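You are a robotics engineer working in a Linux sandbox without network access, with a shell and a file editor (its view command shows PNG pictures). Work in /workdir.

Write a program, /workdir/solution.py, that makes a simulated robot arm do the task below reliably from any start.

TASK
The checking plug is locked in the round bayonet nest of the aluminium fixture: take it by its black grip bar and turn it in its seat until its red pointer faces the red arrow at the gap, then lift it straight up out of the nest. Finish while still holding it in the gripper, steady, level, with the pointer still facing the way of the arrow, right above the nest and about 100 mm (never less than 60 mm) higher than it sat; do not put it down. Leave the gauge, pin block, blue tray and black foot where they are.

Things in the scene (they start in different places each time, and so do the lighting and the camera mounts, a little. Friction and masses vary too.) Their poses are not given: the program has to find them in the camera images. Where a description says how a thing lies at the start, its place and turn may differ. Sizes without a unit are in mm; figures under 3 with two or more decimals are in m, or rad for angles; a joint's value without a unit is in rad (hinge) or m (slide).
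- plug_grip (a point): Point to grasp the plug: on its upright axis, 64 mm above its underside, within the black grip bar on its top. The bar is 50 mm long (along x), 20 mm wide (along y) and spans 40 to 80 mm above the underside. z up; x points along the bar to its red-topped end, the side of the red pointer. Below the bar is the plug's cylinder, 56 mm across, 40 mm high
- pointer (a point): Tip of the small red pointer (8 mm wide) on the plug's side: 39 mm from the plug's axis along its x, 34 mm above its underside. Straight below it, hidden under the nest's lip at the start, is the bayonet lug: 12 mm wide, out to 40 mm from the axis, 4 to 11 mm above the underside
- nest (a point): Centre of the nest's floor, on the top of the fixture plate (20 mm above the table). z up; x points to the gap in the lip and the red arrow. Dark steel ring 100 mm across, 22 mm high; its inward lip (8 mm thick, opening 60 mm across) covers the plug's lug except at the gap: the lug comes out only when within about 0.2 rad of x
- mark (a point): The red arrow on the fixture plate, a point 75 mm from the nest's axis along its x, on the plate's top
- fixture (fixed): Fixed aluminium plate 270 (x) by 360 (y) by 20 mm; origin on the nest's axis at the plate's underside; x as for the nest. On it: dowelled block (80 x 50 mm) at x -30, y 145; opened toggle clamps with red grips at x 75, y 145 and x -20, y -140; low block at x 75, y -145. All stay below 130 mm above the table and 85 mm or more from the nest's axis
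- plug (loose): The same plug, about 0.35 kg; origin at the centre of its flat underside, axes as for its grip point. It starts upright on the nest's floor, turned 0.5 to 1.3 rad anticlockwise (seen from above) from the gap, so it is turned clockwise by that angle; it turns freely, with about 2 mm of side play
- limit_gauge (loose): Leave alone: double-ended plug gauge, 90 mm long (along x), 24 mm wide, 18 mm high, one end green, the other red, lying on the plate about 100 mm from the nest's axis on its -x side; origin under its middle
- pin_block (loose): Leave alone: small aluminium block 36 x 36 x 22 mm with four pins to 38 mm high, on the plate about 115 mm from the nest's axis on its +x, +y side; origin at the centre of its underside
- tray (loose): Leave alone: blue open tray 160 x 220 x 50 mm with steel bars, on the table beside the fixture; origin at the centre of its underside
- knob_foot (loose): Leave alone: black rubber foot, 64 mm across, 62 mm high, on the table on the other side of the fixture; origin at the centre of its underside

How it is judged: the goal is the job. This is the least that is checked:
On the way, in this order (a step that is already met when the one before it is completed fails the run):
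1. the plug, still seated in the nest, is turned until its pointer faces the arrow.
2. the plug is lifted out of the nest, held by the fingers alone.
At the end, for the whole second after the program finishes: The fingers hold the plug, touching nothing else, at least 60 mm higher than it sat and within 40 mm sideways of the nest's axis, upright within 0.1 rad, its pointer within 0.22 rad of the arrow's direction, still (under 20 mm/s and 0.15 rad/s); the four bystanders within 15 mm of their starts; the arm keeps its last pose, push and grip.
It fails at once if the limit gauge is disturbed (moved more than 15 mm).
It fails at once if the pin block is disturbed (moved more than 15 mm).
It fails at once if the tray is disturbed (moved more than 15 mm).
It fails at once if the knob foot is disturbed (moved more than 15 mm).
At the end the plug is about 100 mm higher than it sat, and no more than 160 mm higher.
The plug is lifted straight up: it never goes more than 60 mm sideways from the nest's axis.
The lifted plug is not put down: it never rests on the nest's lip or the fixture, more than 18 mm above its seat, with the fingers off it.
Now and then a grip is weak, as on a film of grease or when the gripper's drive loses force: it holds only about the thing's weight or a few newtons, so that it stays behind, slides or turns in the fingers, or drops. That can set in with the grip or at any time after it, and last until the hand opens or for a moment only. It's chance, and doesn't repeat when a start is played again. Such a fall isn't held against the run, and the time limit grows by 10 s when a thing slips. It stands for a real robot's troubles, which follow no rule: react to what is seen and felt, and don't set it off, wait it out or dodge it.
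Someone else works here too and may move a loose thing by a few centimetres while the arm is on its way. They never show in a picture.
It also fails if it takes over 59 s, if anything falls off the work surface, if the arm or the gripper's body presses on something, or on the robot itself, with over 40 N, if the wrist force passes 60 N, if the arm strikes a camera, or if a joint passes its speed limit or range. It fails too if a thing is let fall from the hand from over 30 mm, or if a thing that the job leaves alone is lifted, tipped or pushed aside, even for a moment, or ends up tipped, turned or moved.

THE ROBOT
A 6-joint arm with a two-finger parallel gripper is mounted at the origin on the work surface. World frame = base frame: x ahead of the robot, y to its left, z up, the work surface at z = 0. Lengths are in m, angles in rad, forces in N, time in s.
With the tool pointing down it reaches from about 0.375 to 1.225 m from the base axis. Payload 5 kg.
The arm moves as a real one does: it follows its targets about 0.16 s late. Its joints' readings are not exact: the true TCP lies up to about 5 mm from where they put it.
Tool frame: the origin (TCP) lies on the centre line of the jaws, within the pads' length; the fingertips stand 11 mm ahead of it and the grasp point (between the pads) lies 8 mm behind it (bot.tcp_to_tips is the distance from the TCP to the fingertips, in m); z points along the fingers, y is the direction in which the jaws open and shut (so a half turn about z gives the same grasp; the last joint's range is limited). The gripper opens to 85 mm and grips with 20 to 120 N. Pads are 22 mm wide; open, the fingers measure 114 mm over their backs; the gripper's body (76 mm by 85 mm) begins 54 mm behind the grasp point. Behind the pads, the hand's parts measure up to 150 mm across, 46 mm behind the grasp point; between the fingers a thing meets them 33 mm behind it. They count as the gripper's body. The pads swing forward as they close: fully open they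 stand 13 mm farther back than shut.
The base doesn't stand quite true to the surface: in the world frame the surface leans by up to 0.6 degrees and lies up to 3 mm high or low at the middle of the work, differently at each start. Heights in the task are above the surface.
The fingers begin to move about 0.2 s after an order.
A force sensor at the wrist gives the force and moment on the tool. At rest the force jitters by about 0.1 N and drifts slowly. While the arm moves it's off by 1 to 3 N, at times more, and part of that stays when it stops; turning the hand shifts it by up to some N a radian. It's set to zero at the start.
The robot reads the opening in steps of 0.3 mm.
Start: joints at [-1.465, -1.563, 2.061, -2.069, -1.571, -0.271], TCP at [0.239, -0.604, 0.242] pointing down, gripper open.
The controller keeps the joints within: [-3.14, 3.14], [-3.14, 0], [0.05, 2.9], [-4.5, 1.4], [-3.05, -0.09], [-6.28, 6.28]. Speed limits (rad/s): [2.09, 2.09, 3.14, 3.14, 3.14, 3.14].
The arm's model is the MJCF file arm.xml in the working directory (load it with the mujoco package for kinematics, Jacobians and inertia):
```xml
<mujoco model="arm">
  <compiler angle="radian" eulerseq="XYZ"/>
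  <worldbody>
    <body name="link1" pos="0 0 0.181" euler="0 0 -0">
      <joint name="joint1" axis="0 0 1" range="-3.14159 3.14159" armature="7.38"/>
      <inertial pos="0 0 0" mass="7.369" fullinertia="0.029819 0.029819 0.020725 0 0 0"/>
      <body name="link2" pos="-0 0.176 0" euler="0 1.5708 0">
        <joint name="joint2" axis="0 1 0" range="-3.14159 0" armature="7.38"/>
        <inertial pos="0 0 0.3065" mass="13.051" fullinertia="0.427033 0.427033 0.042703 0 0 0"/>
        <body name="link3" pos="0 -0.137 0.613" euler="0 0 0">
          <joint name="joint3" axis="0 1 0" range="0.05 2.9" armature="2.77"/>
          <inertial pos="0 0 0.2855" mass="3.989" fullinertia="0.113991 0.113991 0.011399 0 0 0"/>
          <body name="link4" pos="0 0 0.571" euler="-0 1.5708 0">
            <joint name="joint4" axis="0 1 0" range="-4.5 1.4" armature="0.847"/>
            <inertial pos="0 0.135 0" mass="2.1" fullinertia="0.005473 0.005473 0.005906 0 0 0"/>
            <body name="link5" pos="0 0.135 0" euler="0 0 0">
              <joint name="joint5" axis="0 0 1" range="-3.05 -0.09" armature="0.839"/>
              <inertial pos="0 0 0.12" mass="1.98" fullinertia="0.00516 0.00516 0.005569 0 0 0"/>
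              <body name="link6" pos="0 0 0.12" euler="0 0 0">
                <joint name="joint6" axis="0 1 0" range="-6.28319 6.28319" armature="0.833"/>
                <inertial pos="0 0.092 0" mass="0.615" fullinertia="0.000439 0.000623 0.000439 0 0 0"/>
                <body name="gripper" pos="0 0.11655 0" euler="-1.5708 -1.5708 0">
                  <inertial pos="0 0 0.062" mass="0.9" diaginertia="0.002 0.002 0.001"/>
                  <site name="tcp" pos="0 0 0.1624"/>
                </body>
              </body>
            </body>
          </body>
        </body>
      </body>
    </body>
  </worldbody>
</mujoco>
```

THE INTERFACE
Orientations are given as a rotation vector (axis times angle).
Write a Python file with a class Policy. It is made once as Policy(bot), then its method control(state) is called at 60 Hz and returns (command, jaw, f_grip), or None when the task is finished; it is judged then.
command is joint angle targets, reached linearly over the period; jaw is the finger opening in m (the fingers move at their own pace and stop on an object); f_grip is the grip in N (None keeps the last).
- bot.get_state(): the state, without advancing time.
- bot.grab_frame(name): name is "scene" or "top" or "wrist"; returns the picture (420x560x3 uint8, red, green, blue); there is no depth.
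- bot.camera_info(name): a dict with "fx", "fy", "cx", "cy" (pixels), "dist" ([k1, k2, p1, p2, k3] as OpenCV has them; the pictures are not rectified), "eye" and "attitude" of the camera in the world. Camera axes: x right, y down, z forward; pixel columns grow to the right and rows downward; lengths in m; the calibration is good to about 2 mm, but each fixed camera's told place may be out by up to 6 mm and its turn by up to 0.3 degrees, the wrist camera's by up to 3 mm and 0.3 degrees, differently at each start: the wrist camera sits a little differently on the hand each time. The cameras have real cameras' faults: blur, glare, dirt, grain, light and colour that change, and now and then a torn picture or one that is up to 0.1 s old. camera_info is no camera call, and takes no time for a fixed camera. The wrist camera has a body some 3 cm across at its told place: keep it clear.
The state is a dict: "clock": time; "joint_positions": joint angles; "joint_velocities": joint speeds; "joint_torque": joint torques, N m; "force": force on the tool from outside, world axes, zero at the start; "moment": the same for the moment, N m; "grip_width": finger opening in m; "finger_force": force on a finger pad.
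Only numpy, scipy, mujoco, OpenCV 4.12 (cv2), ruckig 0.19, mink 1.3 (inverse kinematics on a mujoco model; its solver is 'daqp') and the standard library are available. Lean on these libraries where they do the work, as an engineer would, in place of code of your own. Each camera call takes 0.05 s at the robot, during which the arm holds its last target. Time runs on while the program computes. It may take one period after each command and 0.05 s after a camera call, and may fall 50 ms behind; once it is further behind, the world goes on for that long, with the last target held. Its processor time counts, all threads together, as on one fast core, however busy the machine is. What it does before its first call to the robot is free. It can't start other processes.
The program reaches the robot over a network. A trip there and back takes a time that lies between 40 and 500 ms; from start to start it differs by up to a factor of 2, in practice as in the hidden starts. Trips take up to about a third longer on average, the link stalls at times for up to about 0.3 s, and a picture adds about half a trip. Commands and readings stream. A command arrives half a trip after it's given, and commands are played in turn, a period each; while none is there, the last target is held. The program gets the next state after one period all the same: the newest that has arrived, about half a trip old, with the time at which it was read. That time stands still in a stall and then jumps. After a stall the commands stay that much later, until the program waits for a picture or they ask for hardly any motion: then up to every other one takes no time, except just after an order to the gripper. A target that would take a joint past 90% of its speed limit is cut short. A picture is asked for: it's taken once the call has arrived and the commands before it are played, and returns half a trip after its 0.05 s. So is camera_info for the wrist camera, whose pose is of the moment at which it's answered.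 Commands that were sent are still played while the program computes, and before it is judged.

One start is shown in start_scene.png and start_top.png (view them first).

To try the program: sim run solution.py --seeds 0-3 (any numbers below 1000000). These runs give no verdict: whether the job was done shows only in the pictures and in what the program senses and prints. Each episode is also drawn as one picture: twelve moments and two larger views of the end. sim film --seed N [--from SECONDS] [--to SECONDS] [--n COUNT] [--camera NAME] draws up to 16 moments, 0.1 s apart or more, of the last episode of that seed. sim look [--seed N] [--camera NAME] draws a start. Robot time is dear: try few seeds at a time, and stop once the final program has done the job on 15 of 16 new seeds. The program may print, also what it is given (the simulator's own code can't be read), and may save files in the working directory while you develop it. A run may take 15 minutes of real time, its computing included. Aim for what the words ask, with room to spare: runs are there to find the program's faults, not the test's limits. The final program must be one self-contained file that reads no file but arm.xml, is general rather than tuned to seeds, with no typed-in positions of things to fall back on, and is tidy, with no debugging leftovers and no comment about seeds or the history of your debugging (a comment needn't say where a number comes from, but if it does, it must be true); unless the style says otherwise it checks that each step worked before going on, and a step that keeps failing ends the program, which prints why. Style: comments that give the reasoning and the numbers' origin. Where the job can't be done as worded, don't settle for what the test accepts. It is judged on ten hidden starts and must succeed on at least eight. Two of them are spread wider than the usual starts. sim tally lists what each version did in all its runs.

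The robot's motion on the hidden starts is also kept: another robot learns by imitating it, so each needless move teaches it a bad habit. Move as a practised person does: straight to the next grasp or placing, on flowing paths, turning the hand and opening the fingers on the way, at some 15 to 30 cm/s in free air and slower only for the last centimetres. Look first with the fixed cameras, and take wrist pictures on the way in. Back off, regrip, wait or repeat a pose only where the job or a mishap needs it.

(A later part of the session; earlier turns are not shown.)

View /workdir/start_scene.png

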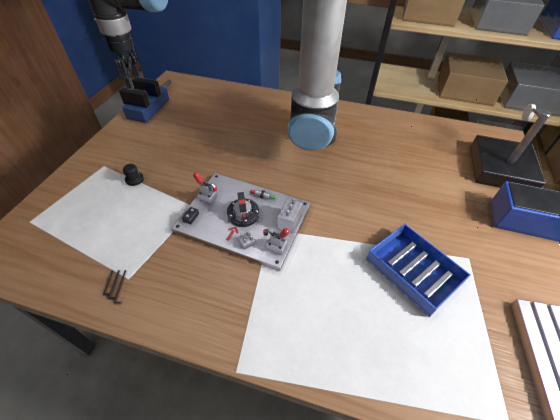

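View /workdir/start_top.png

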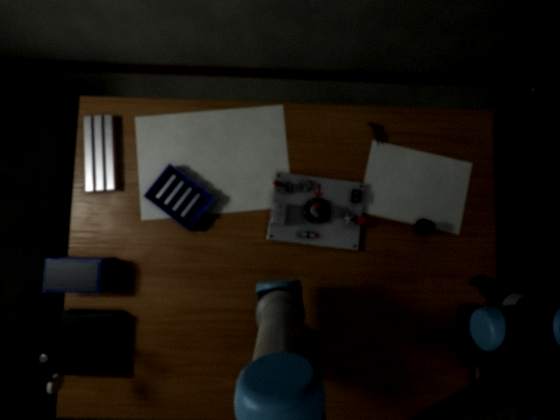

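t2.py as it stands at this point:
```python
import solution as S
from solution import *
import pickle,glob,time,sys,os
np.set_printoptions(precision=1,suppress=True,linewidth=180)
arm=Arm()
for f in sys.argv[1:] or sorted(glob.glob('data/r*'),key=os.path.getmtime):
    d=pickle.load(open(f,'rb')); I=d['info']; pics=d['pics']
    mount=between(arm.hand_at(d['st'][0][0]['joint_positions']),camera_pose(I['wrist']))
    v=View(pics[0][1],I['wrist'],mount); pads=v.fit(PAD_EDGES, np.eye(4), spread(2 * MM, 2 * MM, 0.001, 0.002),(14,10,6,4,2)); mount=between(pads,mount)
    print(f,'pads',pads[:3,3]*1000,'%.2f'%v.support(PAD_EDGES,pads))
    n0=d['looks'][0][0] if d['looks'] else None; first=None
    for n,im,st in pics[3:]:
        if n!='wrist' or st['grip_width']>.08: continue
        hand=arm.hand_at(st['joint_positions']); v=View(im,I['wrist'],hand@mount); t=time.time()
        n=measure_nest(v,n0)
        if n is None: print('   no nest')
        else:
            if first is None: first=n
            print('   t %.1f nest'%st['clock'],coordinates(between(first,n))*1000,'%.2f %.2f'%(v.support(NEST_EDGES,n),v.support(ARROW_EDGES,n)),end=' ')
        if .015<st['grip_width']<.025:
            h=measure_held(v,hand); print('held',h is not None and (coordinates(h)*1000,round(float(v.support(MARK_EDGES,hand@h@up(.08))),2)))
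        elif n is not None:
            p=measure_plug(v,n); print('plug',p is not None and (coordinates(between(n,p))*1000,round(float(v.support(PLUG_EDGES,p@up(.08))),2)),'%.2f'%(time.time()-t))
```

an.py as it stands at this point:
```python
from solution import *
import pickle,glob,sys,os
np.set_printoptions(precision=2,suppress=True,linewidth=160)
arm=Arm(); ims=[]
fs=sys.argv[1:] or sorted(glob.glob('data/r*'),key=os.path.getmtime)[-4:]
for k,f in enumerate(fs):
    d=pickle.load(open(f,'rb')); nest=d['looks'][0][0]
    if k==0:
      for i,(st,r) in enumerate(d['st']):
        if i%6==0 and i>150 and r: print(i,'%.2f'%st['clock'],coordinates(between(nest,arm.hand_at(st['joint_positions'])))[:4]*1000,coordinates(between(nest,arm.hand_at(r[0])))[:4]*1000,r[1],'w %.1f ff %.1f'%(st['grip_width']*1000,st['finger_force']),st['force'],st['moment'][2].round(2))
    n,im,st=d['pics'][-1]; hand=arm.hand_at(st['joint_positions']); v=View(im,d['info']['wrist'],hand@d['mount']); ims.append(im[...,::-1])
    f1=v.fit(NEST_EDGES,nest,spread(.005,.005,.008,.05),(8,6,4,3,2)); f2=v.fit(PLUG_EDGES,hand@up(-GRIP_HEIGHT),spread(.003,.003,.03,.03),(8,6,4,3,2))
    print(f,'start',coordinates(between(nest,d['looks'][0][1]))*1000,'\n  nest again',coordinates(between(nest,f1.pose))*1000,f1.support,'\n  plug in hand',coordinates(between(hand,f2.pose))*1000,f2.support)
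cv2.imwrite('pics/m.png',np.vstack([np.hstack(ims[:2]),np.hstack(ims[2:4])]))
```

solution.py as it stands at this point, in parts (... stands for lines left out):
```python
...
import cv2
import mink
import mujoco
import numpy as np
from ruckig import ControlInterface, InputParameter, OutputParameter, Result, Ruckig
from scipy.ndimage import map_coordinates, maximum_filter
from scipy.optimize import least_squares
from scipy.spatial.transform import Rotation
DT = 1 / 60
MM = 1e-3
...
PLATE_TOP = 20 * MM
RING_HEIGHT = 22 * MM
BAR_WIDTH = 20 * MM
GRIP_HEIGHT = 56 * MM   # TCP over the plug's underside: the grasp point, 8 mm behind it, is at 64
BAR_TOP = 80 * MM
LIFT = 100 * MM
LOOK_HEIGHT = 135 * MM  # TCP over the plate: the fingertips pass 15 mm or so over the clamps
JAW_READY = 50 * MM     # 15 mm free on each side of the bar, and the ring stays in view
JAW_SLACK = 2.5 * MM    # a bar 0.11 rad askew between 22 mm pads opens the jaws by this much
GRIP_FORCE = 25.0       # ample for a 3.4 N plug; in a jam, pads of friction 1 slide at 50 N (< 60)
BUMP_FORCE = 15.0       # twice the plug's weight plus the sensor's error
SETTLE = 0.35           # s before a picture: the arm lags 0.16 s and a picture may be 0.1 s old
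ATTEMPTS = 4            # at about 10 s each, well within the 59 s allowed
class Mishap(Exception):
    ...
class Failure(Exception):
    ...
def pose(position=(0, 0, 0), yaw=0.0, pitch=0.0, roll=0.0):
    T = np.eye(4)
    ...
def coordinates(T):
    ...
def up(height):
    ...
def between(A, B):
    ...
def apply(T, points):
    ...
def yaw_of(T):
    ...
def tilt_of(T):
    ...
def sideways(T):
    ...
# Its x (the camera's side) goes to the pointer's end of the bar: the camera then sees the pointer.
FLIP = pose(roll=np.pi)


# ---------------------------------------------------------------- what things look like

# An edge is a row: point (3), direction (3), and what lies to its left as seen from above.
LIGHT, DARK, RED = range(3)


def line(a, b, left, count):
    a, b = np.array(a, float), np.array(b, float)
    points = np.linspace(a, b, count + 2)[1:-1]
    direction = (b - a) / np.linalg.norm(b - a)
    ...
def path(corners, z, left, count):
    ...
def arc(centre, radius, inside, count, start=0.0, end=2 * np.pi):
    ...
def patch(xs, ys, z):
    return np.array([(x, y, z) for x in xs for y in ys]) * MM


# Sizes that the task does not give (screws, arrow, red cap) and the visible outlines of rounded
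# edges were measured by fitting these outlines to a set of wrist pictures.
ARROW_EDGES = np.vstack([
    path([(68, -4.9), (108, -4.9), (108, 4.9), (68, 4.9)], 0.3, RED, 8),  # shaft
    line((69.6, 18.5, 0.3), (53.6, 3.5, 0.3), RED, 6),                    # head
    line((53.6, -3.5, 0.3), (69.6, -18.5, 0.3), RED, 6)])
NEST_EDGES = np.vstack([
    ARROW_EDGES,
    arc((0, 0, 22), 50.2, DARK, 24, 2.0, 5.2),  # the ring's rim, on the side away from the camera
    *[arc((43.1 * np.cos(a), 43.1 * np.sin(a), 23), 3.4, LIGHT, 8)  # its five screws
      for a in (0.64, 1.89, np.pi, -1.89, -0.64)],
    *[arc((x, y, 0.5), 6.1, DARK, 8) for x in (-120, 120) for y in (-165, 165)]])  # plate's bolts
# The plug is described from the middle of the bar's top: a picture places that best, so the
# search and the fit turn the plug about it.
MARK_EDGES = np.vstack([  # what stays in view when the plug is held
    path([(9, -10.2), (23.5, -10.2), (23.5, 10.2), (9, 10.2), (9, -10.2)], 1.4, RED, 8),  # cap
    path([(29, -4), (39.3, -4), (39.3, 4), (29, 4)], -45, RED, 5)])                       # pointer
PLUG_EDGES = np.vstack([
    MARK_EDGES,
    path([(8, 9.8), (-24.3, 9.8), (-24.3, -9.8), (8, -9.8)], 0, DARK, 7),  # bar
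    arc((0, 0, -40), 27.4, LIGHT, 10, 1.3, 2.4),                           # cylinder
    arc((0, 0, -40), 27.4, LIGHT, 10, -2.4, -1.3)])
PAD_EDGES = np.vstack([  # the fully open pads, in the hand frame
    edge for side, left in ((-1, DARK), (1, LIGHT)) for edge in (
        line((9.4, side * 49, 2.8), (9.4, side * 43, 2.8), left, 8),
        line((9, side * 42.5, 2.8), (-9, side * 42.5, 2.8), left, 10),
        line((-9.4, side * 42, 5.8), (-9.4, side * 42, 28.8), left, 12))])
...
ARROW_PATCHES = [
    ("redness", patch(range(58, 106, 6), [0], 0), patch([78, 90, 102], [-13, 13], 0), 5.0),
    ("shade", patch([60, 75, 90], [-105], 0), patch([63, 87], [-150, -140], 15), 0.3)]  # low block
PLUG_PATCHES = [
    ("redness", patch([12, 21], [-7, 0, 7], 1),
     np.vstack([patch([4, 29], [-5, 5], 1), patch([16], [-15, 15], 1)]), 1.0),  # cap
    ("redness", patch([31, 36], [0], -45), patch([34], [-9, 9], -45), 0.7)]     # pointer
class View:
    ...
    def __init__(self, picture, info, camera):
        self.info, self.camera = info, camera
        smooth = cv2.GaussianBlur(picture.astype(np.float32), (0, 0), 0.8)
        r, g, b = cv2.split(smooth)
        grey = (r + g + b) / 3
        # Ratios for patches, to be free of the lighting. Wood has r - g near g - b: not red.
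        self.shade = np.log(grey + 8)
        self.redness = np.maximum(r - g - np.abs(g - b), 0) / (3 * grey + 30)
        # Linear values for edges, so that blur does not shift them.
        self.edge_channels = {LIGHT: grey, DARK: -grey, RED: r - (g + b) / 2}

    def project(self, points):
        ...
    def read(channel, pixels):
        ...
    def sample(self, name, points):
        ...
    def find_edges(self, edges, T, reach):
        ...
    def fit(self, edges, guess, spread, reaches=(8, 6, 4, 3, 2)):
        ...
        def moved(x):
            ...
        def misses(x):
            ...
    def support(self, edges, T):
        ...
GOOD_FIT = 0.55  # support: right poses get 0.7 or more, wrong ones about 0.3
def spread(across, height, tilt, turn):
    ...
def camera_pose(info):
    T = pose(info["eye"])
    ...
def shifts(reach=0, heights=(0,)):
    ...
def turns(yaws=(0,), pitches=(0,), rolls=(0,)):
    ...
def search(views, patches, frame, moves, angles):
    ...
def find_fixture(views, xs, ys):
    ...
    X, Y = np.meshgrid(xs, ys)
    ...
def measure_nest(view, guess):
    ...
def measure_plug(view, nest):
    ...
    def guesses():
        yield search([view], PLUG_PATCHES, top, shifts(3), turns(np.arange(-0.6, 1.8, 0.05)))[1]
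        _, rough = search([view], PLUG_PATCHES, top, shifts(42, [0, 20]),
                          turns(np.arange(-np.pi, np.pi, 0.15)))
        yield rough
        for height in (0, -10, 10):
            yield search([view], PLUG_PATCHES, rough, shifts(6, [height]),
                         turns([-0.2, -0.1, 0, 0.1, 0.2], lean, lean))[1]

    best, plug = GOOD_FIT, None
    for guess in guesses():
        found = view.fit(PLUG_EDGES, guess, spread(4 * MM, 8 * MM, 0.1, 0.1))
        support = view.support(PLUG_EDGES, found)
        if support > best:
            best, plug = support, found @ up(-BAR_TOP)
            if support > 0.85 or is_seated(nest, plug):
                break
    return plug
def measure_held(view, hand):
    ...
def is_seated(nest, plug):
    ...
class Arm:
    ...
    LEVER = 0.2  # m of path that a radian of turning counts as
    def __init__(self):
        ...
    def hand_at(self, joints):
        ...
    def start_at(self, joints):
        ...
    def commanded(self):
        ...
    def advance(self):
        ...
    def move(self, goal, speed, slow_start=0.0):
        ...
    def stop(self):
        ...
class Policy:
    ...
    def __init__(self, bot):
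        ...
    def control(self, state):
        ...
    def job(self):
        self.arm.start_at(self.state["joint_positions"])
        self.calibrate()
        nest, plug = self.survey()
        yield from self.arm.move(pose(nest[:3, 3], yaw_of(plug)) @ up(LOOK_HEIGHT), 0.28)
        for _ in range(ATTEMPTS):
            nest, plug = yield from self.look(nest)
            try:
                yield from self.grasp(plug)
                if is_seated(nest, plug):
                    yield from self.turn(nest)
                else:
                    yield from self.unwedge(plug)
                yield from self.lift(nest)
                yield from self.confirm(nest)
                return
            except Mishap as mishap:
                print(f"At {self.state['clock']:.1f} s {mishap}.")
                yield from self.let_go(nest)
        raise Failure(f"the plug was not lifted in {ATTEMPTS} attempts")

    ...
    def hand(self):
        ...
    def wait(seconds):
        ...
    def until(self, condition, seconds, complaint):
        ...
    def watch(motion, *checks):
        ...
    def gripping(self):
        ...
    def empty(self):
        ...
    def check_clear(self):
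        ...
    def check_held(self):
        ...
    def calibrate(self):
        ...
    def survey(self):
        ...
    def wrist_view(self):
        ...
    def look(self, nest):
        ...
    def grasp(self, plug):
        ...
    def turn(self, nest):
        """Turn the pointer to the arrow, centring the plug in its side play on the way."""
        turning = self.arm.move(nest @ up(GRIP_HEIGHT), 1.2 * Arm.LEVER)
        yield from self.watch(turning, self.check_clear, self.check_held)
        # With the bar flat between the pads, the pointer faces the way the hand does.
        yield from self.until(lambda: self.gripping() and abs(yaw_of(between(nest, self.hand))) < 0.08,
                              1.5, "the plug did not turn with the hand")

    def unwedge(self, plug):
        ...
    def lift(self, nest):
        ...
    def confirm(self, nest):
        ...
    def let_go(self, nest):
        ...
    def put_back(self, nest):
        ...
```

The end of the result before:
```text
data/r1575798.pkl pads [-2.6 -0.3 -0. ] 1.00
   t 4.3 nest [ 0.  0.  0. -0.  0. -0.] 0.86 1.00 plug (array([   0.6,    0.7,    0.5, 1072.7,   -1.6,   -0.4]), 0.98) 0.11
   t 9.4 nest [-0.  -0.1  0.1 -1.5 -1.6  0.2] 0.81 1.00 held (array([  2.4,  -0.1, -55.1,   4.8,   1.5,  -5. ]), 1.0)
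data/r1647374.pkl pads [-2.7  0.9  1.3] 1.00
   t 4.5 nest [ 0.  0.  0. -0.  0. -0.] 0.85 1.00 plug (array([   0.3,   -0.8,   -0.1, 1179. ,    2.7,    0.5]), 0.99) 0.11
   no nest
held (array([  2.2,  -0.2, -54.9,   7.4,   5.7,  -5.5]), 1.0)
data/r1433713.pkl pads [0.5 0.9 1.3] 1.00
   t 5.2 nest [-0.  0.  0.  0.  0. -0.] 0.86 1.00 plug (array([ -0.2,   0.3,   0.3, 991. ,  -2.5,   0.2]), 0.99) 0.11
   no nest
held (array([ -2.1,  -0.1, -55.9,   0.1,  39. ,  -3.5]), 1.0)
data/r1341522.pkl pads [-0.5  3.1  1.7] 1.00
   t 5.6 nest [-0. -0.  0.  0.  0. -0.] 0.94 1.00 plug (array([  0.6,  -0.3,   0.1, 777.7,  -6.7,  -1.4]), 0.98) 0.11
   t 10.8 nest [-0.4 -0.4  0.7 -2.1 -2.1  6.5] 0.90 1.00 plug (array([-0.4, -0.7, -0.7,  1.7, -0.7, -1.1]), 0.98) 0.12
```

```bash
cd /workdir; mkdir -p old; mv data/r* old/; cat solution.py devtail.py > dev.py; sim run dev.py --seeds 17-24 | grep -v drawn; python t2.py
```

```text
seed 17: ran (12.31 s, 0.31 s of it while the program computed)
  peaks (forces smoothed over 0.04 s; joint_speed as a share of its limit): {'wrist_N': 5.41, 'joint_speed': 0.38}
  printed:
    Done: the plug is held 100 mm above its seat, 3.5 mm off the axis, leaning 0.040 rad, its pointer +0.006 rad from the arrow.
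    data/r1433713.pkl
seed 18: ran (16.26 s, 0.27 s of it while the program computed)
  peaks (forces smoothed over 0.04 s; joint_speed as a share of its limit): {'wrist_N': 4.59, 'joint_speed': 0.36}
  printed:
    At 9.4 s the plug slipped out of the fingers.
    Done: the plug is held 100 mm above its seat, 0.6 mm off the axis, leaning 0.004 rad, its pointer +0.000 rad from the arrow.
    data/r1670565.pkl
seed 19: ran (13.04 s, 0.25 s of it while the program computed)
  peaks (forces smoothed over 0.04 s; joint_speed as a share of its limit): {'wrist_N': 13.04, 'joint_speed': 0.37}
  printed:
    Done: the plug is held 98 mm above its seat, 3.3 mm off the axis, leaning 0.024 rad, its pointer +0.004 rad from the arrow.
    data/r1548025.pkl
seed 20: ran (11.72 s, 0.15 s of it while the program computed)
  peaks (forces smoothed over 0.04 s; joint_speed as a share of its limit): {'wrist_N': 4.73, 'joint_speed': 0.38}
  printed:
    Done: the plug is held 100 mm above its seat, 2.8 mm off the axis, leaning 0.035 rad, its pointer -0.001 rad from the arrow.
    data/r1548321.pkl
seed 21: ran (11.97 s, 0.33 s of it while the program computed)
  peaks (forces smoothed over 0.04 s; joint_speed as a share of its limit): {'wrist_N': 5.87, 'joint_speed': 0.34}
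  printed:
    Done: the plug is held 101 mm above its seat, 2.3 mm off the axis, leaning 0.030 rad, its pointer +0.005 rad from the arrow.
    data/r1489396.pkl
seed 22: ran (12.48 s, 0.22 s of it while the program computed)
  peaks (forces smoothed over 0.04 s; joint_speed as a share of its limit): {'wrist_N': 4.7, 'joint_speed': 0.38}
  printed:
    Done: the plug is held 100 mm above its seat, 0.2 mm off the axis, leaning 0.005 rad, its pointer +0.005 rad from the arrow.
    data/r1832542.pkl
seed 23: ran (11.52 s, 0.22 s of it while the program computed)
  peaks (forces smoothed over 0.04 s; joint_speed as a share of its limit): {'wrist_N': 3.03, 'joint_speed': 0.36}
  printed:
    Done: the plug is held 100 mm above its seat, 2.7 mm off the axis, leaning 0.039 rad, its pointer +0.003 rad from the arrow.
    data/r1731524.pkl
seed 24: ran (11.38 s, 0.07 s of it while the program computed)
  peaks (forces smoothed over 0.04 s; joint_speed as a share of its limit): {'wrist_N': 6.33, 'joint_speed': 0.33}
  printed:
    Done: the plug is held 100 mm above its seat, 2.2 mm off the axis, leaning 0.023 rad, its pointer +0.006 rad from the arrow.
    data/r1546250.pkl
8 run
data/r1433713.pkl pads [0.5 0.9 1.3] 1.00
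   t 5.6 nest [ 0. -0.  0.  0.  0.  0.] 0.86 1.00 plug (array([ -0.4,  -0.1,   0.1, 990.5,   3. ,  -0.4]), 0.98) 0.11
   no nest
held (array([ -3.1,  -0.4, -55.9,   6. ,  38.7,  -5.4]), 0.98)
data/r1548321.pkl pads [-1.   0.4  0.8] 1.00
   t 4.9 nest [ 0.  0.  0.  0.  0. -0.] 0.81 1.00 plug (array([  -0. ,   -0.5,   -0. , 1289.4,   -2.5,    0.6]), 0.98) 0.11
   no nest
held (array([ -2.5,  -0.1, -55.9,  -1.4,  34.3,  -2. ]), 1.0)
data/r1548025.pkl pads [-2.1  2.  -0.6] 1.00
   t 6.2 nest [ 0.  0.  0. -0.  0.  0.] 0.89 1.00 plug (array([ -0.2,   0.5,   0.6, 930.5,  10.7,   0.1]), 0.97) 0.11
   t 11.6 nest [ 0.3 -0.7  0.3 -0.5  2.9 -6.1] 0.85 1.00 held (array([ -2.9,  -0.4, -57.3,   3.8,  22.7,  -5.3]), 1.0)
data/r1489396.pkl pads [-0.1  0.4  0.4] 0.97
   t 5.3 nest [-0. -0.  0. -0.  0.  0.] 0.97 1.00 plug (array([  0. ,   0.5,  -1.1, 595.5,   6.8,  -0.2]), 1.0) 0.11
   no nest
held (array([ -1.9,  -0.6, -55.1,   4.8,  28.2,  -7.9]), 1.0)
data/r1832542.pkl pads [-2.3  0.1 -1.2] 1.00
   t 5.3 nest [ 0.  0.  0.  0.  0. -0.] 0.83 1.00 plug (array([   0.1,    1.3,    0.2, 1172.4,    3.1,    1.1]), 1.0) 0.11
   no nest
held (array([  0.4,  -0.1, -55.5,   5.1,   3.7,  -3.1]), 0.96)
data/r1731524.pkl pads [-1.8  0.2  2.3] 1.00
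   t 5.1 nest [ 0. -0.  0. -0.  0.  0.] 0.98 1.00 plug (array([  0.2,   0.8,  -0.2, 674.7,   3.8,   2.4]), 0.99) 0.11
   t 10.1 nest [-0.4  0.1 -0.  -0.3  2.6  2.2] 0.83 1.00 held (array([ -2.5,  -0.3, -55.4,   2.7,  38. ,  -5.1]), 1.0)
data/r1546250.pkl pads [ 1.1  2.9 -1.2] 1.00
   t 5.1 nest [ 0.  0.  0. -0.  0. -0.] 0.93 1.00 plug (array([  0.1,   0.4,   0.3, 566.9,   1.9,   2.5]), 0.99) 0.11
   no nest
held (array([ -1.8,  -0.8, -56.1,   5.7,  20.9,  -8. ]), 0.98)
data/r1670565.pkl pads [-3.1 -0.   1.5] 0.98
   t 5.4 nest [-0.  0.  0.  0.  0.  0.] 0.73 0.53 plug (array([  1.5,   0.8,   0.6, 963.6,  -3.9,   0.2]), 0.95) 0.11
   t 11.0 nest [ 0.1 -0.6  0.2 -1.8 -0.6  0.5] 0.77 0.50 plug (array([-1.2,  0.6, -0.4,  6.8,  1.4,  0.3]), 0.99) 0.10
   no nest
held (array([  0.8,   0. , -55.8,   0.2,  -4.1,  -1.9]), 0.98)
```

```bash
cd /workdir; cat > v4.py <<'E'
from solution import *
import pickle,glob,os
arm=Arm(); ims=[]
for f in sorted(glob.glob('data/r*'),key=os.path.getmtime)[:8]:
    d=pickle.load(open(f,'rb')); n,im,st=d['pics'][-1]; hand=arm.hand_at(st['joint_positions']); v=View(im,d['info']['wrist'],hand@d['mount'])
    h=measure_held(v,hand); o=cv2.resize(im[165:395,265:365,::-1],None,fx=4.5,fy=4.5,interpolation=cv2.INTER_CUBIC)
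    E=np.vstack([PLUG_EDGES,arc((0,0,-40),27.4,0,12,-1.2,1.2),path([(30,-6),(40,-6),(40,6),(30,6)],-76,0,3),line((25,-10,-40),(25,10,-40),0,4)])
    for T,c in((hand@up(.024),(0,255,0)),):
      for u in v.project(apply(T,E[:,:3])): cv2.circle(o,tuple(((u-[265,165]+.5)*4.5-.5).round().astype(int)),2,c,-1)
    cv2.putText(o,'%.3f'%coordinates(h)[4],(5,30),0,1,(0,255,255),2); ims.append(o)
cv2.imwrite('pics/m.png',np.vstack([np.hstack(ims[:4]),np.hstack(ims[4:])]))
E
python v4.py; python an.py data/r1548025.pkl data/r1548025.pkl data/r1548025.pkl data/r1548025.pkl >an.txt 2>&1; sed -n 15,56p an.txt; python v4.py
```

View /workdir/pics/m.png

```text
240 6.49 [   4.31    5.76  136.34 1010.56] [  3.58   4.9  122.18 996.33] 0.05 w 49.9 ff 0.0 [-0.73 -0.55 -0.12] -0.0
246 6.57 [   4.32    5.76  136.32 1010.54] [  2.81   4.01 107.38 981.46] 0.05 w 49.9 ff 0.0 [-0.6  -0.49 -0.23] 0.01
252 6.75 [   4.37    5.72  136.1  1010.12] [  1.97   3.05  91.44 965.45] 0.05 w 49.9 ff 0.0 [-0.52 -0.36  0.09] 0.0
258 6.84 [   4.36    5.6   134.47 1008.41] [  1.16   2.12  75.88 949.81] 0.05 w 49.9 ff 0.0 [-0.35 -0.11  0.2 ] 0.01
264 6.92 [   4.23    5.44  130.37 1004.29] [  0.52   1.38  63.65 937.53] 0.05 w 49.9 ff 0.0 [-0.86 -0.12  0.85] -0.0
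270 7.02 [  3.81   4.94 122.02 996.01] [  0.22   1.03  57.79 931.64] 0.05 w 49.9 ff 0.0 [0.48 0.04 0.12] 0.0
276 7.11 [  3.24   4.28 111.03 985.01] [  0.16   0.96  56.64 930.5 ] 0.05 w 49.9 ff 0.0 [-1.05 -0.21  1.21] -0.01
282 7.21 [  2.5    3.61 100.05 974.24] [  0.16   0.96  56.64 930.49] 0.0 w 49.9 ff 0.0 [-0.35  0.58 -0.14] 0.01
288 7.33 [  1.85   2.67  84.21 958.13] [  0.16   0.96  56.64 930.49] 0.0 w 49.9 ff 0.0 [-0.27 -0.34 -1.08] 0.0
294 7.43 [  1.03   1.85  71.3  945.33] [  0.16   0.96  56.64 930.49] 0.0 w 49.9 ff 0.0 [-0.75 -0.31 -0.  ] -0.0
300 7.55 [  0.33   1.2   61.52 935.59] [  0.16   0.96  56.64 930.49] 0.0 w 49.9 ff 0.0 [-0.38 -0.31 -0.83] 0.0
306 7.65 [  0.09   0.99  58.05 932.12] [  0.16   0.96  56.64 930.49] 0.0 w 49.9 ff 0.0 [-0.15 -0.56 -0.43] -0.01
312 7.75 [  0.11   0.97  57.03 931.01] [  0.16   0.96  56.64 930.49] 0.0 w 49.5 ff 0.0 [-0.41 -0.38 -0.58] 0.01
318 7.80 [  0.1    0.96  56.82 930.75] [  0.16   0.96  56.64 930.49] 0.0 w 43.0 ff 0.0 [-0.57 -0.4  -0.36] 0.0
324 7.89 [  0.15   0.95  56.68 930.58] [  0.16   0.96  56.64 930.49] 0.0 w 29.2 ff 0.0 [-0.35 -0.39 -0.05] 0.0
330 8.03 [  0.28   0.95  56.74 930.47] [  0.16   0.96  56.64 928.56] 0.0 w 19.7 ff 27.3 [-0.19 -0.61  0.91] 0.01
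336 8.12 [  0.26   0.97  56.73 930.49] [  0.15   0.94  56.62 909.95] 0.0 w 19.7 ff 27.3 [-0.51 -0.52  1.07] 0.02
342 8.18 [  0.23   0.98  56.69 930.48] [  0.14   0.89  56.59 858.91] 0.0 w 19.7 ff 27.4 [-0.41 -0.7   1.28] 0.0
348 8.35 [  0.28   0.98  56.73 930.49] [  0.13   0.8   56.53 773.09] 0.0 w 19.7 ff 27.4 [-0.28 -0.57  1.12] -0.0
354 8.44 [  0.28   0.97  56.73 930.35] [  0.11   0.68  56.45 661.08] 0.0 w 19.7 ff 27.4 [-0.39 -0.72  1.03] 0.03
360 8.55 [  0.24   0.95  56.71 926.02] [  0.09   0.56  56.37 541.22] 0.0 w 19.7 ff 27.5 [-0.89 -0.86  2.18] 0.02
366 8.63 [  0.25   0.93  56.72 910.69] [  0.07   0.43  56.29 421.23] 0.0 w 19.7 ff 27.5 [-1.38 -0.21  2.6 ] 0.04
372 8.73 [  0.26   0.9   56.7  867.68] [  0.05   0.31  56.21 301.25] 0.0 w 19.7 ff 27.5 [-0.99 -1.03  2.69] 0.03
378 8.82 [  0.32   0.84  56.71 800.82] [  0.03   0.19  56.13 185.44] 0.0 w 19.7 ff 27.7 [-0.99 -1.55  3.31] 0.04
384 8.94 [  0.4    0.7   56.7  684.26] [ 0.02  0.09 56.06 91.09] 0.0 w 19.7 ff 27.8 [-0.64 -1.36  3.44] 0.04
390 9.00 [  0.45   0.63  56.7  619.09] [ 0.01  0.03 56.02 30.72] 0.0 w 19.7 ff 27.9 [-0.63 -1.73  4.48] 0.03
396 9.13 [  0.57   0.48  56.7  476.04] [ 0.    0.   56.    4.44] 0.0 w 19.7 ff 28.1 [-0.69 -1.39  6.19] 0.06
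402 9.22 [  0.67   0.39  56.74 370.66] [ 0.  0. 56.  0.] 0.0 w 19.7 ff 28.3 [-0.32 -1.88  8.24] 0.05
408 9.33 [  0.77   0.25  56.75 245.99] [-0.  0. 56.  0.] 0.0 w 19.7 ff 28.5 [-0.87 -1.53  9.38] 0.07
414 9.45 [  0.87   0.13  56.76 130.48] [-0.  0. 56.  0.] 0.0 w 19.7 ff 28.7 [ 0.96 -1.82 11.3 ] 0.07
420 9.55 [ 0.94  0.07 56.76 61.12] [ 0.    0.   56.02  0.  ] 0.0 w 19.7 ff 28.8 [ 0.08 -2.51 11.91] 0.06
426 9.61 [ 0.97  0.04 56.79 35.2 ] [-0.   -0.   57.58 -0.  ] 0.0 w 19.7 ff 28.9 [-0.09 -2.26 12.55] 0.08
432 9.73 [ 1.    0.01 56.81  8.71] [-0.   -0.   63.43 -0.  ] 0.0 w 19.7 ff 28.9 [ 0.07 -2.52 12.7 ] 0.08
438 9.84 [ 1.02  0.01 56.83  2.4 ] [-0.   -0.   71.35 -0.  ] 0.0 w 19.7 ff 28.9 [-0.13 -2.54 12.67] 0.07
444 9.95 [ 0.96  0.03 56.78  0.65] [-0.   -0.   79.36 -0.  ] 0.0 w 19.7 ff 28.9 [ 0.05 -2.74 12.61] 0.08
450 10.06 [ 0.91  0.01 56.87  0.12] [-0.   -0.   88.41 -0.  ] 0.0 w 19.7 ff 28.4 [ 0.86 -2.36  7.99] 0.06
456 10.14 [ 0.08 -0.02 57.32  0.02] [ -0.    -0.   101.57  -0.  ] 0.0 w 19.7 ff 26.6 [-1.05  0.03 -4.56] 0.01
462 10.24 [-0.4  -0.07 60.96  0.03] [ -0.    -0.   117.37  -0.  ] 0.0 w 19.7 ff 26.6 [-1.4  -0.02 -4.49] 0.02
468 10.33 [-0.35 -0.05 66.9   0.08] [ -0.    -0.   133.23  -0.  ] 0.0 w 19.7 ff 26.6 [-0.01 -0.2  -4.13] 0.01
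474 10.42 [-0.29 -0.05 73.16 -0.  ] [ -0.    -0.   146.62   0.  ] 0.0 w 19.7 ff 26.6 [ 0.49 -0.38 -4.59] -0.02
480 10.55 [-0.28 -0.07 84.64 -0.09] [ -0.    -0.   154.04  -0.  ] 0.0 w 19.7 ff 26.6 [-0.27 -0.11 -4.88] 0.0
486 10.64 [-0.31 -0.07 95.2  -0.05] [ -0.     0.   155.95  -0.  ] 0.0 w 19.7 ff 26.6 [-0.54  0.68 -4.31] -0.01
```

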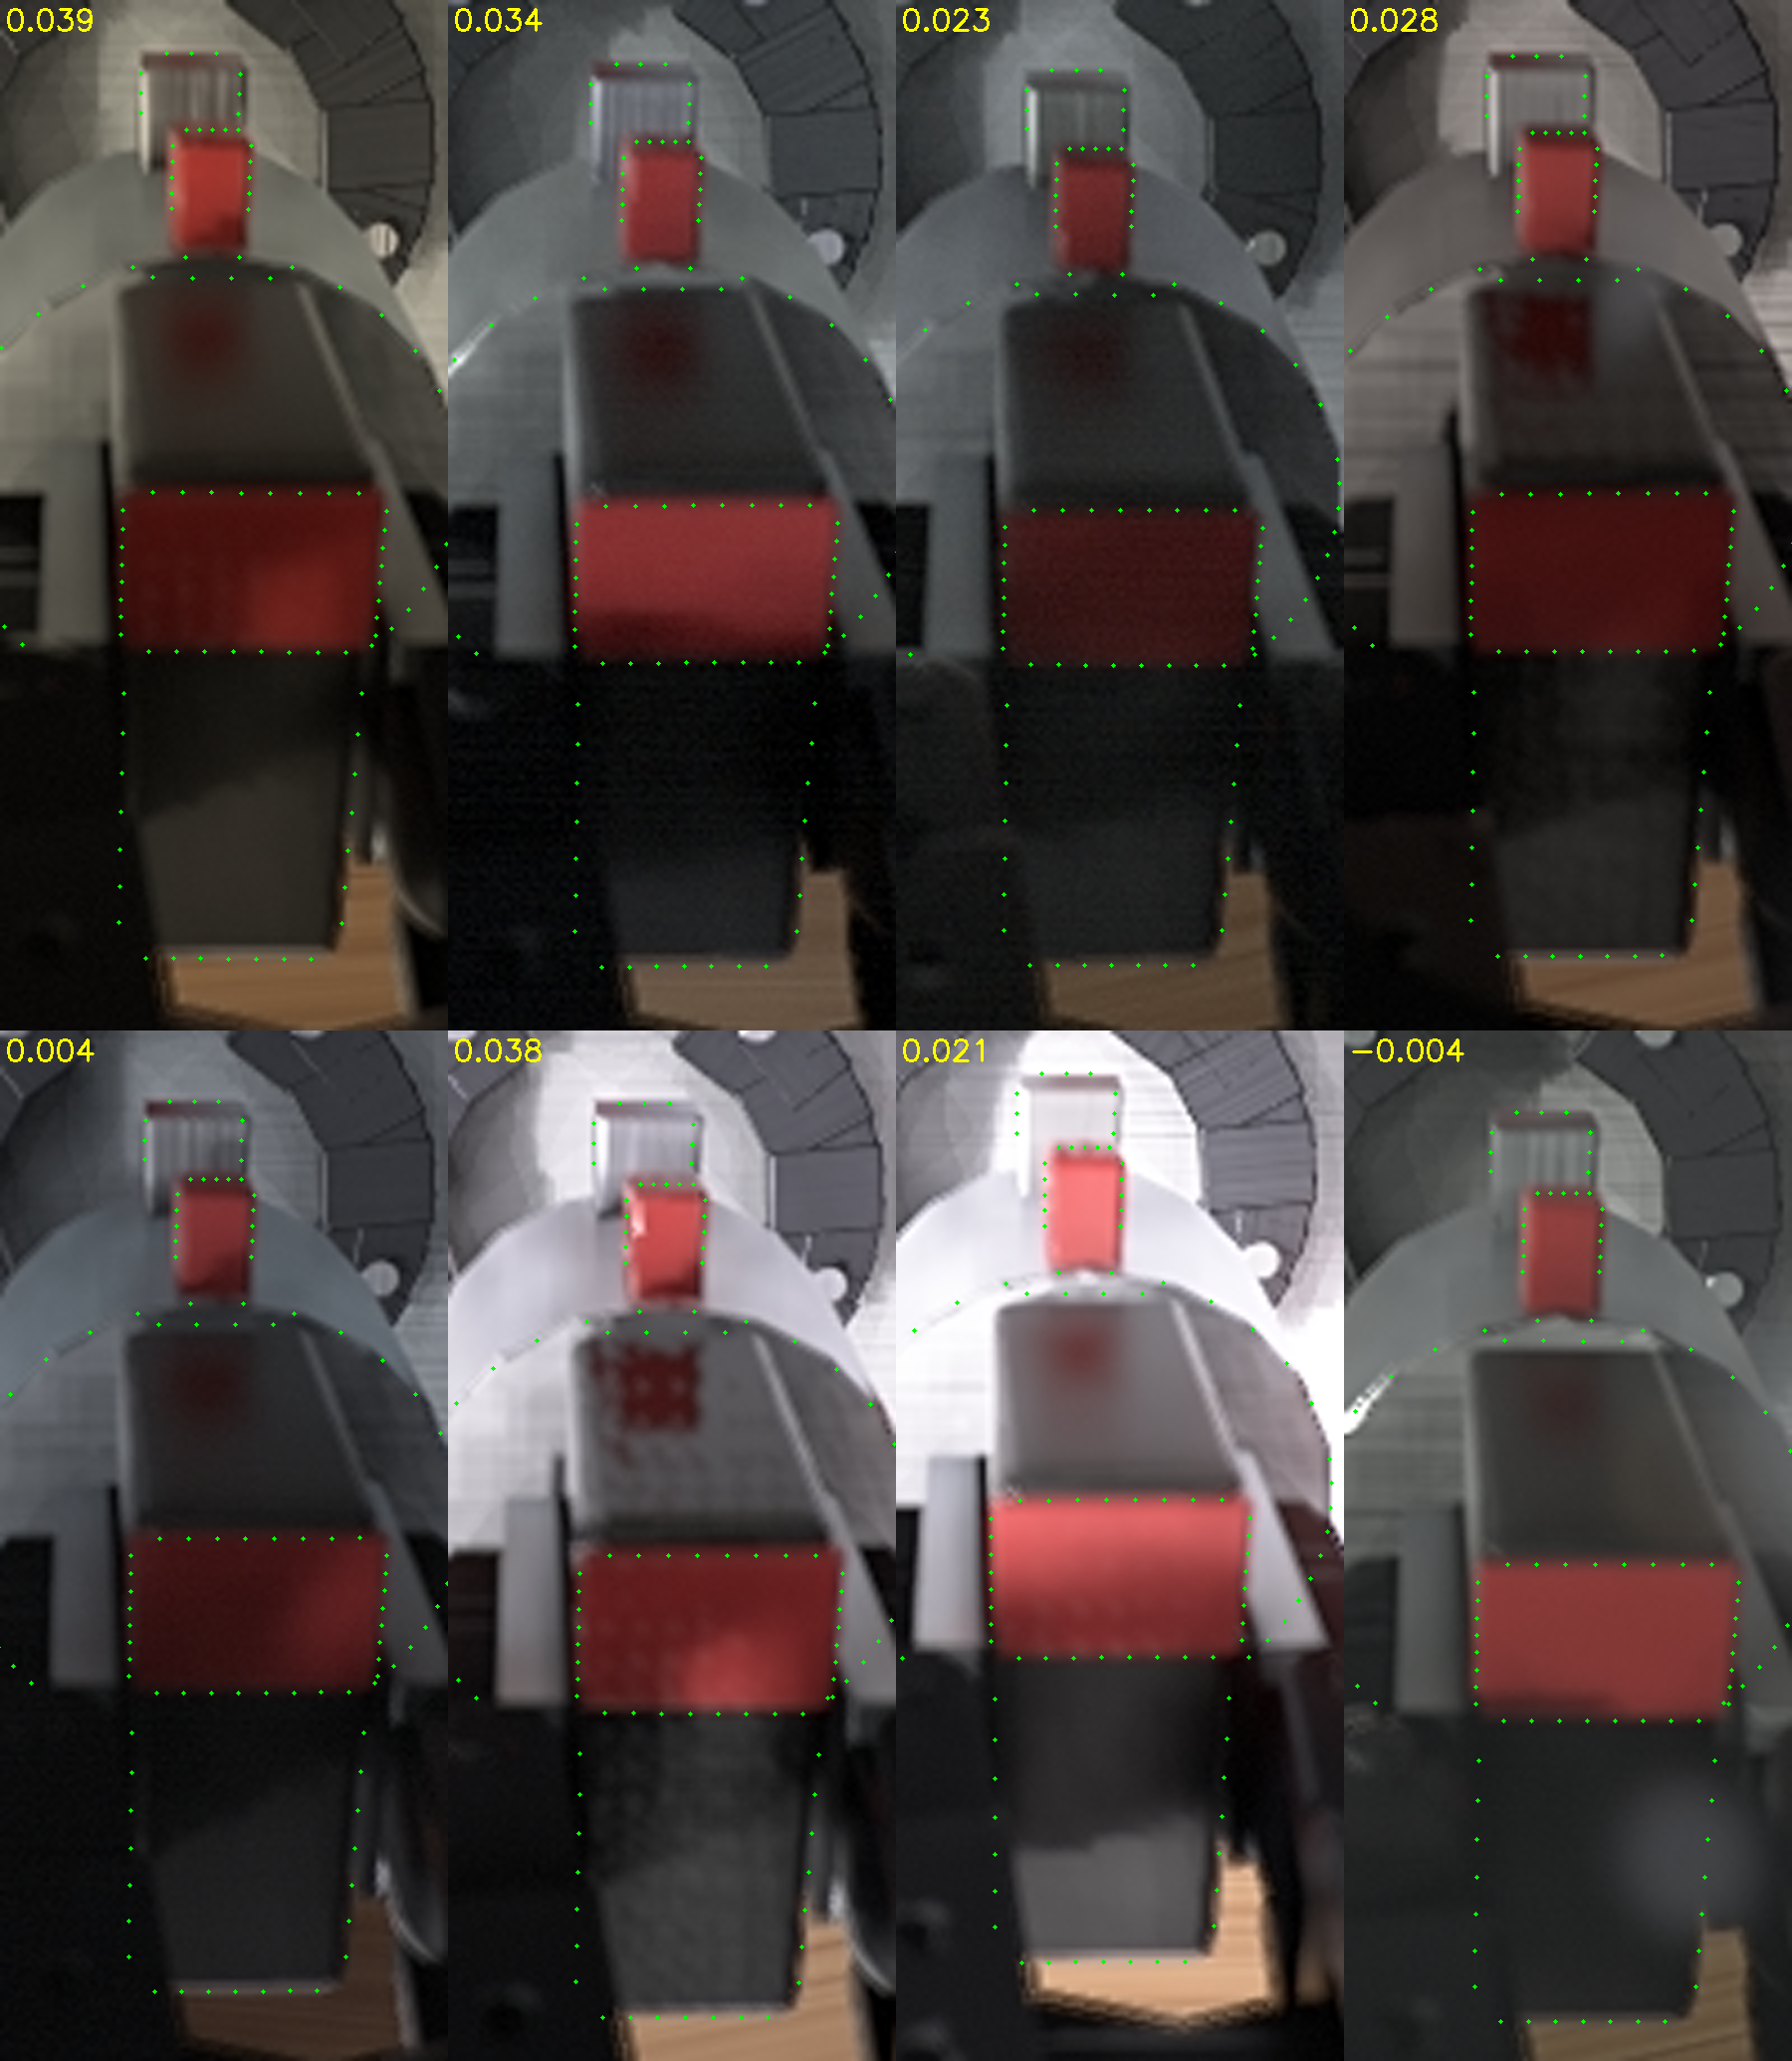

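```bash
cd /workdir; python - <<'E'
s=open('solution.py').read()
def rep(a,b):
    global s
    assert s.count(a)==1,a
    s=s.replace(a,b)
rep("LIGHT, DARK, RED = range(3)","LIGHT, DARK, RED, SHADED_RED = range(4)")
rep('''    path([(29, -4), (39.3, -4), (39.3, 4), (29, 4)], -45, RED, 5)])                       # pointer
''','''    line((29, -4, -45), (39, -4, -45), RED, 5),  # pointer
    line((39, 4, -45), (29, 4, -45), RED, 5),
    line((39.3, -4, -45), (39.3, 4, -45), SHADED_RED, 5)])  # its front face is often in shadow
''')
rep("self.edge_channels = {LIGHT: grey, DARK: -grey, RED: r - (g + b) / 2}","self.edge_channels = {LIGHT: grey, DARK: -grey, RED: r - (g + b) / 2,\n                              SHADED_RED: 200 * self.redness}")
rep('''            if support > 0.85 or is_seated(nest, plug):
                break
''','''            if is_seated(nest, plug):
                # The floor gives its height and lean better than the picture does.
                seat = between(nest, plug)
                return nest @ pose((*seat[:2, 3], 0), yaw_of(seat))
            if support > 0.9:
                break
''')
rep('''        turning = self.arm.move(nest @ up(GRIP_HEIGHT), 1.2 * Arm.LEVER)
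''','''        # The arm is stiff (20 N/mm): easing up by 0.3 mm keeps it from grinding on the floor.
        turning = self.arm.move(nest @ up(GRIP_HEIGHT + 0.3 * MM), 1.2 * Arm.LEVER)
''')
open('solution.py','w').write(s)
E
python t2.py | grep -o 'held.*\|plug.*'
```

```text
plug (array([  0.4,   1.3,   0. , 991.8,   0. ,   0. ]), 0.66) 0.11
held (array([ -2.1,  -0.3, -55.7,   4.1,  29. ,  -5.2]), 0.98)
plug (array([   0.3,    0.8,   -0. , 1291. ,    0. ,    0. ]), 0.64) 0.11
held (array([ -1. ,   0. , -55.9,  -2.2,  17.9,  -1.3]), 0.96)
plug (array([  0.5,   1.7,   0. , 931.9,   0. ,   0. ]), 0.64) 0.11
held (array([ -2.4,  -0.3, -57.2,   2.6,  17.1,  -5.1]), 0.96)
plug (array([  0.4,   0.8,   0. , 594.9,   0. ,   0. ]), 0.98) 0.11
held (array([ -1. ,  -0.4, -54.9,   2.8,  19.7,  -7.4]), 0.98)
plug (array([   0.5,    2.5,    0. , 1173.3,    0. ,    0. ]), 0.67) 0.12
held (array([ -0.4,  -0.1, -55.6,   3.9,  11.6,  -3. ]), 0.98)
plug (array([  0. ,   0.6,   0. , 674.5,   0. ,   0. ]), 0.74) 0.11
held (array([ -2.3,  -0.3, -55.5,   3.4,  35.1,  -4.8]), 0.98)
plug (array([  1.1,   1.2,   0. , 568.4,   0. ,   0. ]), 0.67) 0.11
held (array([ -1.8,  -0.7, -56.1,   5.6,  21.6,  -7.9]), 0.98)
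plug (array([  2.3,   1.9,   0. , 964.4,   0. ,   0. ]), 0.6) 0.11
plug (array([-1.2,  0.6, -0. ,  6.8,  0. ,  0. ]), 0.99) 0.10
held (array([  0.3,   0. , -56. ,   0.1,  -0.3,  -1.8]), 0.98)
```

```bash
cd /workdir; python - <<'E'
s=open('solution.py').read()
def rep(a,b):
    global s
    assert s.count(a)==1,a
    s=s.replace(a,b)
rep("LIGHT, DARK, RED, SHADED_RED = range(4)","LIGHT, DARK, RED = range(3)")
rep(",\n                              SHADED_RED: 200 * self.redness}","}")
rep('''    line((29, -4, -45), (39, -4, -45), RED, 5),  # pointer
    line((39, 4, -45), (29, 4, -45), RED, 5),
    line((39.3, -4, -45), (39.3, 4, -45), SHADED_RED, 5)])  # its front face is often in shadow
''','''    # The pointer without its tip, whose outline moves when the front face is in shadow.
    path([(39, 4), (28, 4), (28, -4), (39, -4)], -43, RED, 6)])
''')
rep('''                seat = between(nest, plug)
                return nest @ pose((*seat[:2, 3], 0), yaw_of(seat))
''','''                seat = top @ pose(yaw=yaw_of(between(nest, plug)))
                seat = view.fit(PLUG_EDGES, seat, spread(2 * MM, 0, 0, 0.05), reaches=(5, 3, 2))
                return seat @ up(-BAR_TOP)
''')
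open('solution.py','w').write(s)
E
python t2.py data/r* old/r*| grep -o 'held.*\|plug.*'
```

```text
plug (array([ -0.3,   0. ,   0. , 993.7,   0. ,   0. ]), 0.91) 0.13
held (array([ -2.4,   0.1, -55.8,   3.7,  31.5,  -1. ]), 0.98)
plug (array([  0.8,   1.1,   0. , 595.6,   0. ,   0. ]), 0.93) 0.13
held (array([ -2.1,  -0.1, -55.1,   2.2,  29.6,  -2.9]), 1.0)
plug (array([  0.2,   0.2,  -0. , 572.1,   0. ,   0. ]), 0.92) 0.13
held (array([ -2.7,  -0.6, -56.1,   7.9,  31.2,  -5.7]), 0.98)
plug (array([  0.1,   0.8,   0. , 934.8,   0. ,   0. ]), 0.92) 0.13
held (array([ -2.7,  -0. , -57.3,   2.7,  20.3,  -1.1]), 0.98)
plug (array([  -0.1,   -0.8,   -0. , 1291.6,    0. ,    0. ]), 0.97) 0.12
held (array([ -2.5,   0.1, -55.9,   0.9,  34. ,   1. ]), 1.0)
plug (array([  1.2,   0.3,   0. , 963.9,   0. ,   0. ]), 0.89) 0.13
plug (array([-1. ,  0.6,  0. ,  9.7,  0. ,  0. ]), 0.99) 0.12
held (array([ -2.3,   0.1, -56.4,   1.3,  24.2,   0.9]), 0.98)
plug (array([  0.6,   0.9,   0. , 678.3,   0. ,   0. ]), 0.95) 0.12
held (array([ -2.9,   0.1, -55.4,   1.6,  41.5,  -0.4]), 1.0)
plug (array([   0.2,    1.4,    0. , 1175.9,    0. ,    0. ]), 0.93) 0.13
held (array([ -2.4,   0.1, -55.7,   2.6,  32.6,   0.6]), 0.98)
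plug (array([  0.1,  -0.6,   0. , 779. ,   0. ,   0. ]), 0.96) 0.13
plug (array([-0.2, -0.6,  0. ,  2.8,  0. ,  0. ]), 0.91) 0.13
plug (array([ -0.4,  -0.1,  -0. , 994.5,   0. ,   0. ]), 0.92) 0.13
held (array([ -1.7,   0.3, -55.9,  -1.3,  34.6,   0.8]), 1.0)
plug (array([   0.5,    0.3,   -0. , 1073.9,    0. ,    0. ]), 0.93) 0.12
held (array([ -1. ,   0. , -55.5,   3.4,  35.4,  -1.8]), 1.0)
plug (array([   0.4,   -0.6,    0. , 1181.8,    0. ,    0. ]), 0.96) 0.13
held (array([ -0.9,  -0.1, -55.4,   6.9,  35.5,  -2.8]), 1.0)
```

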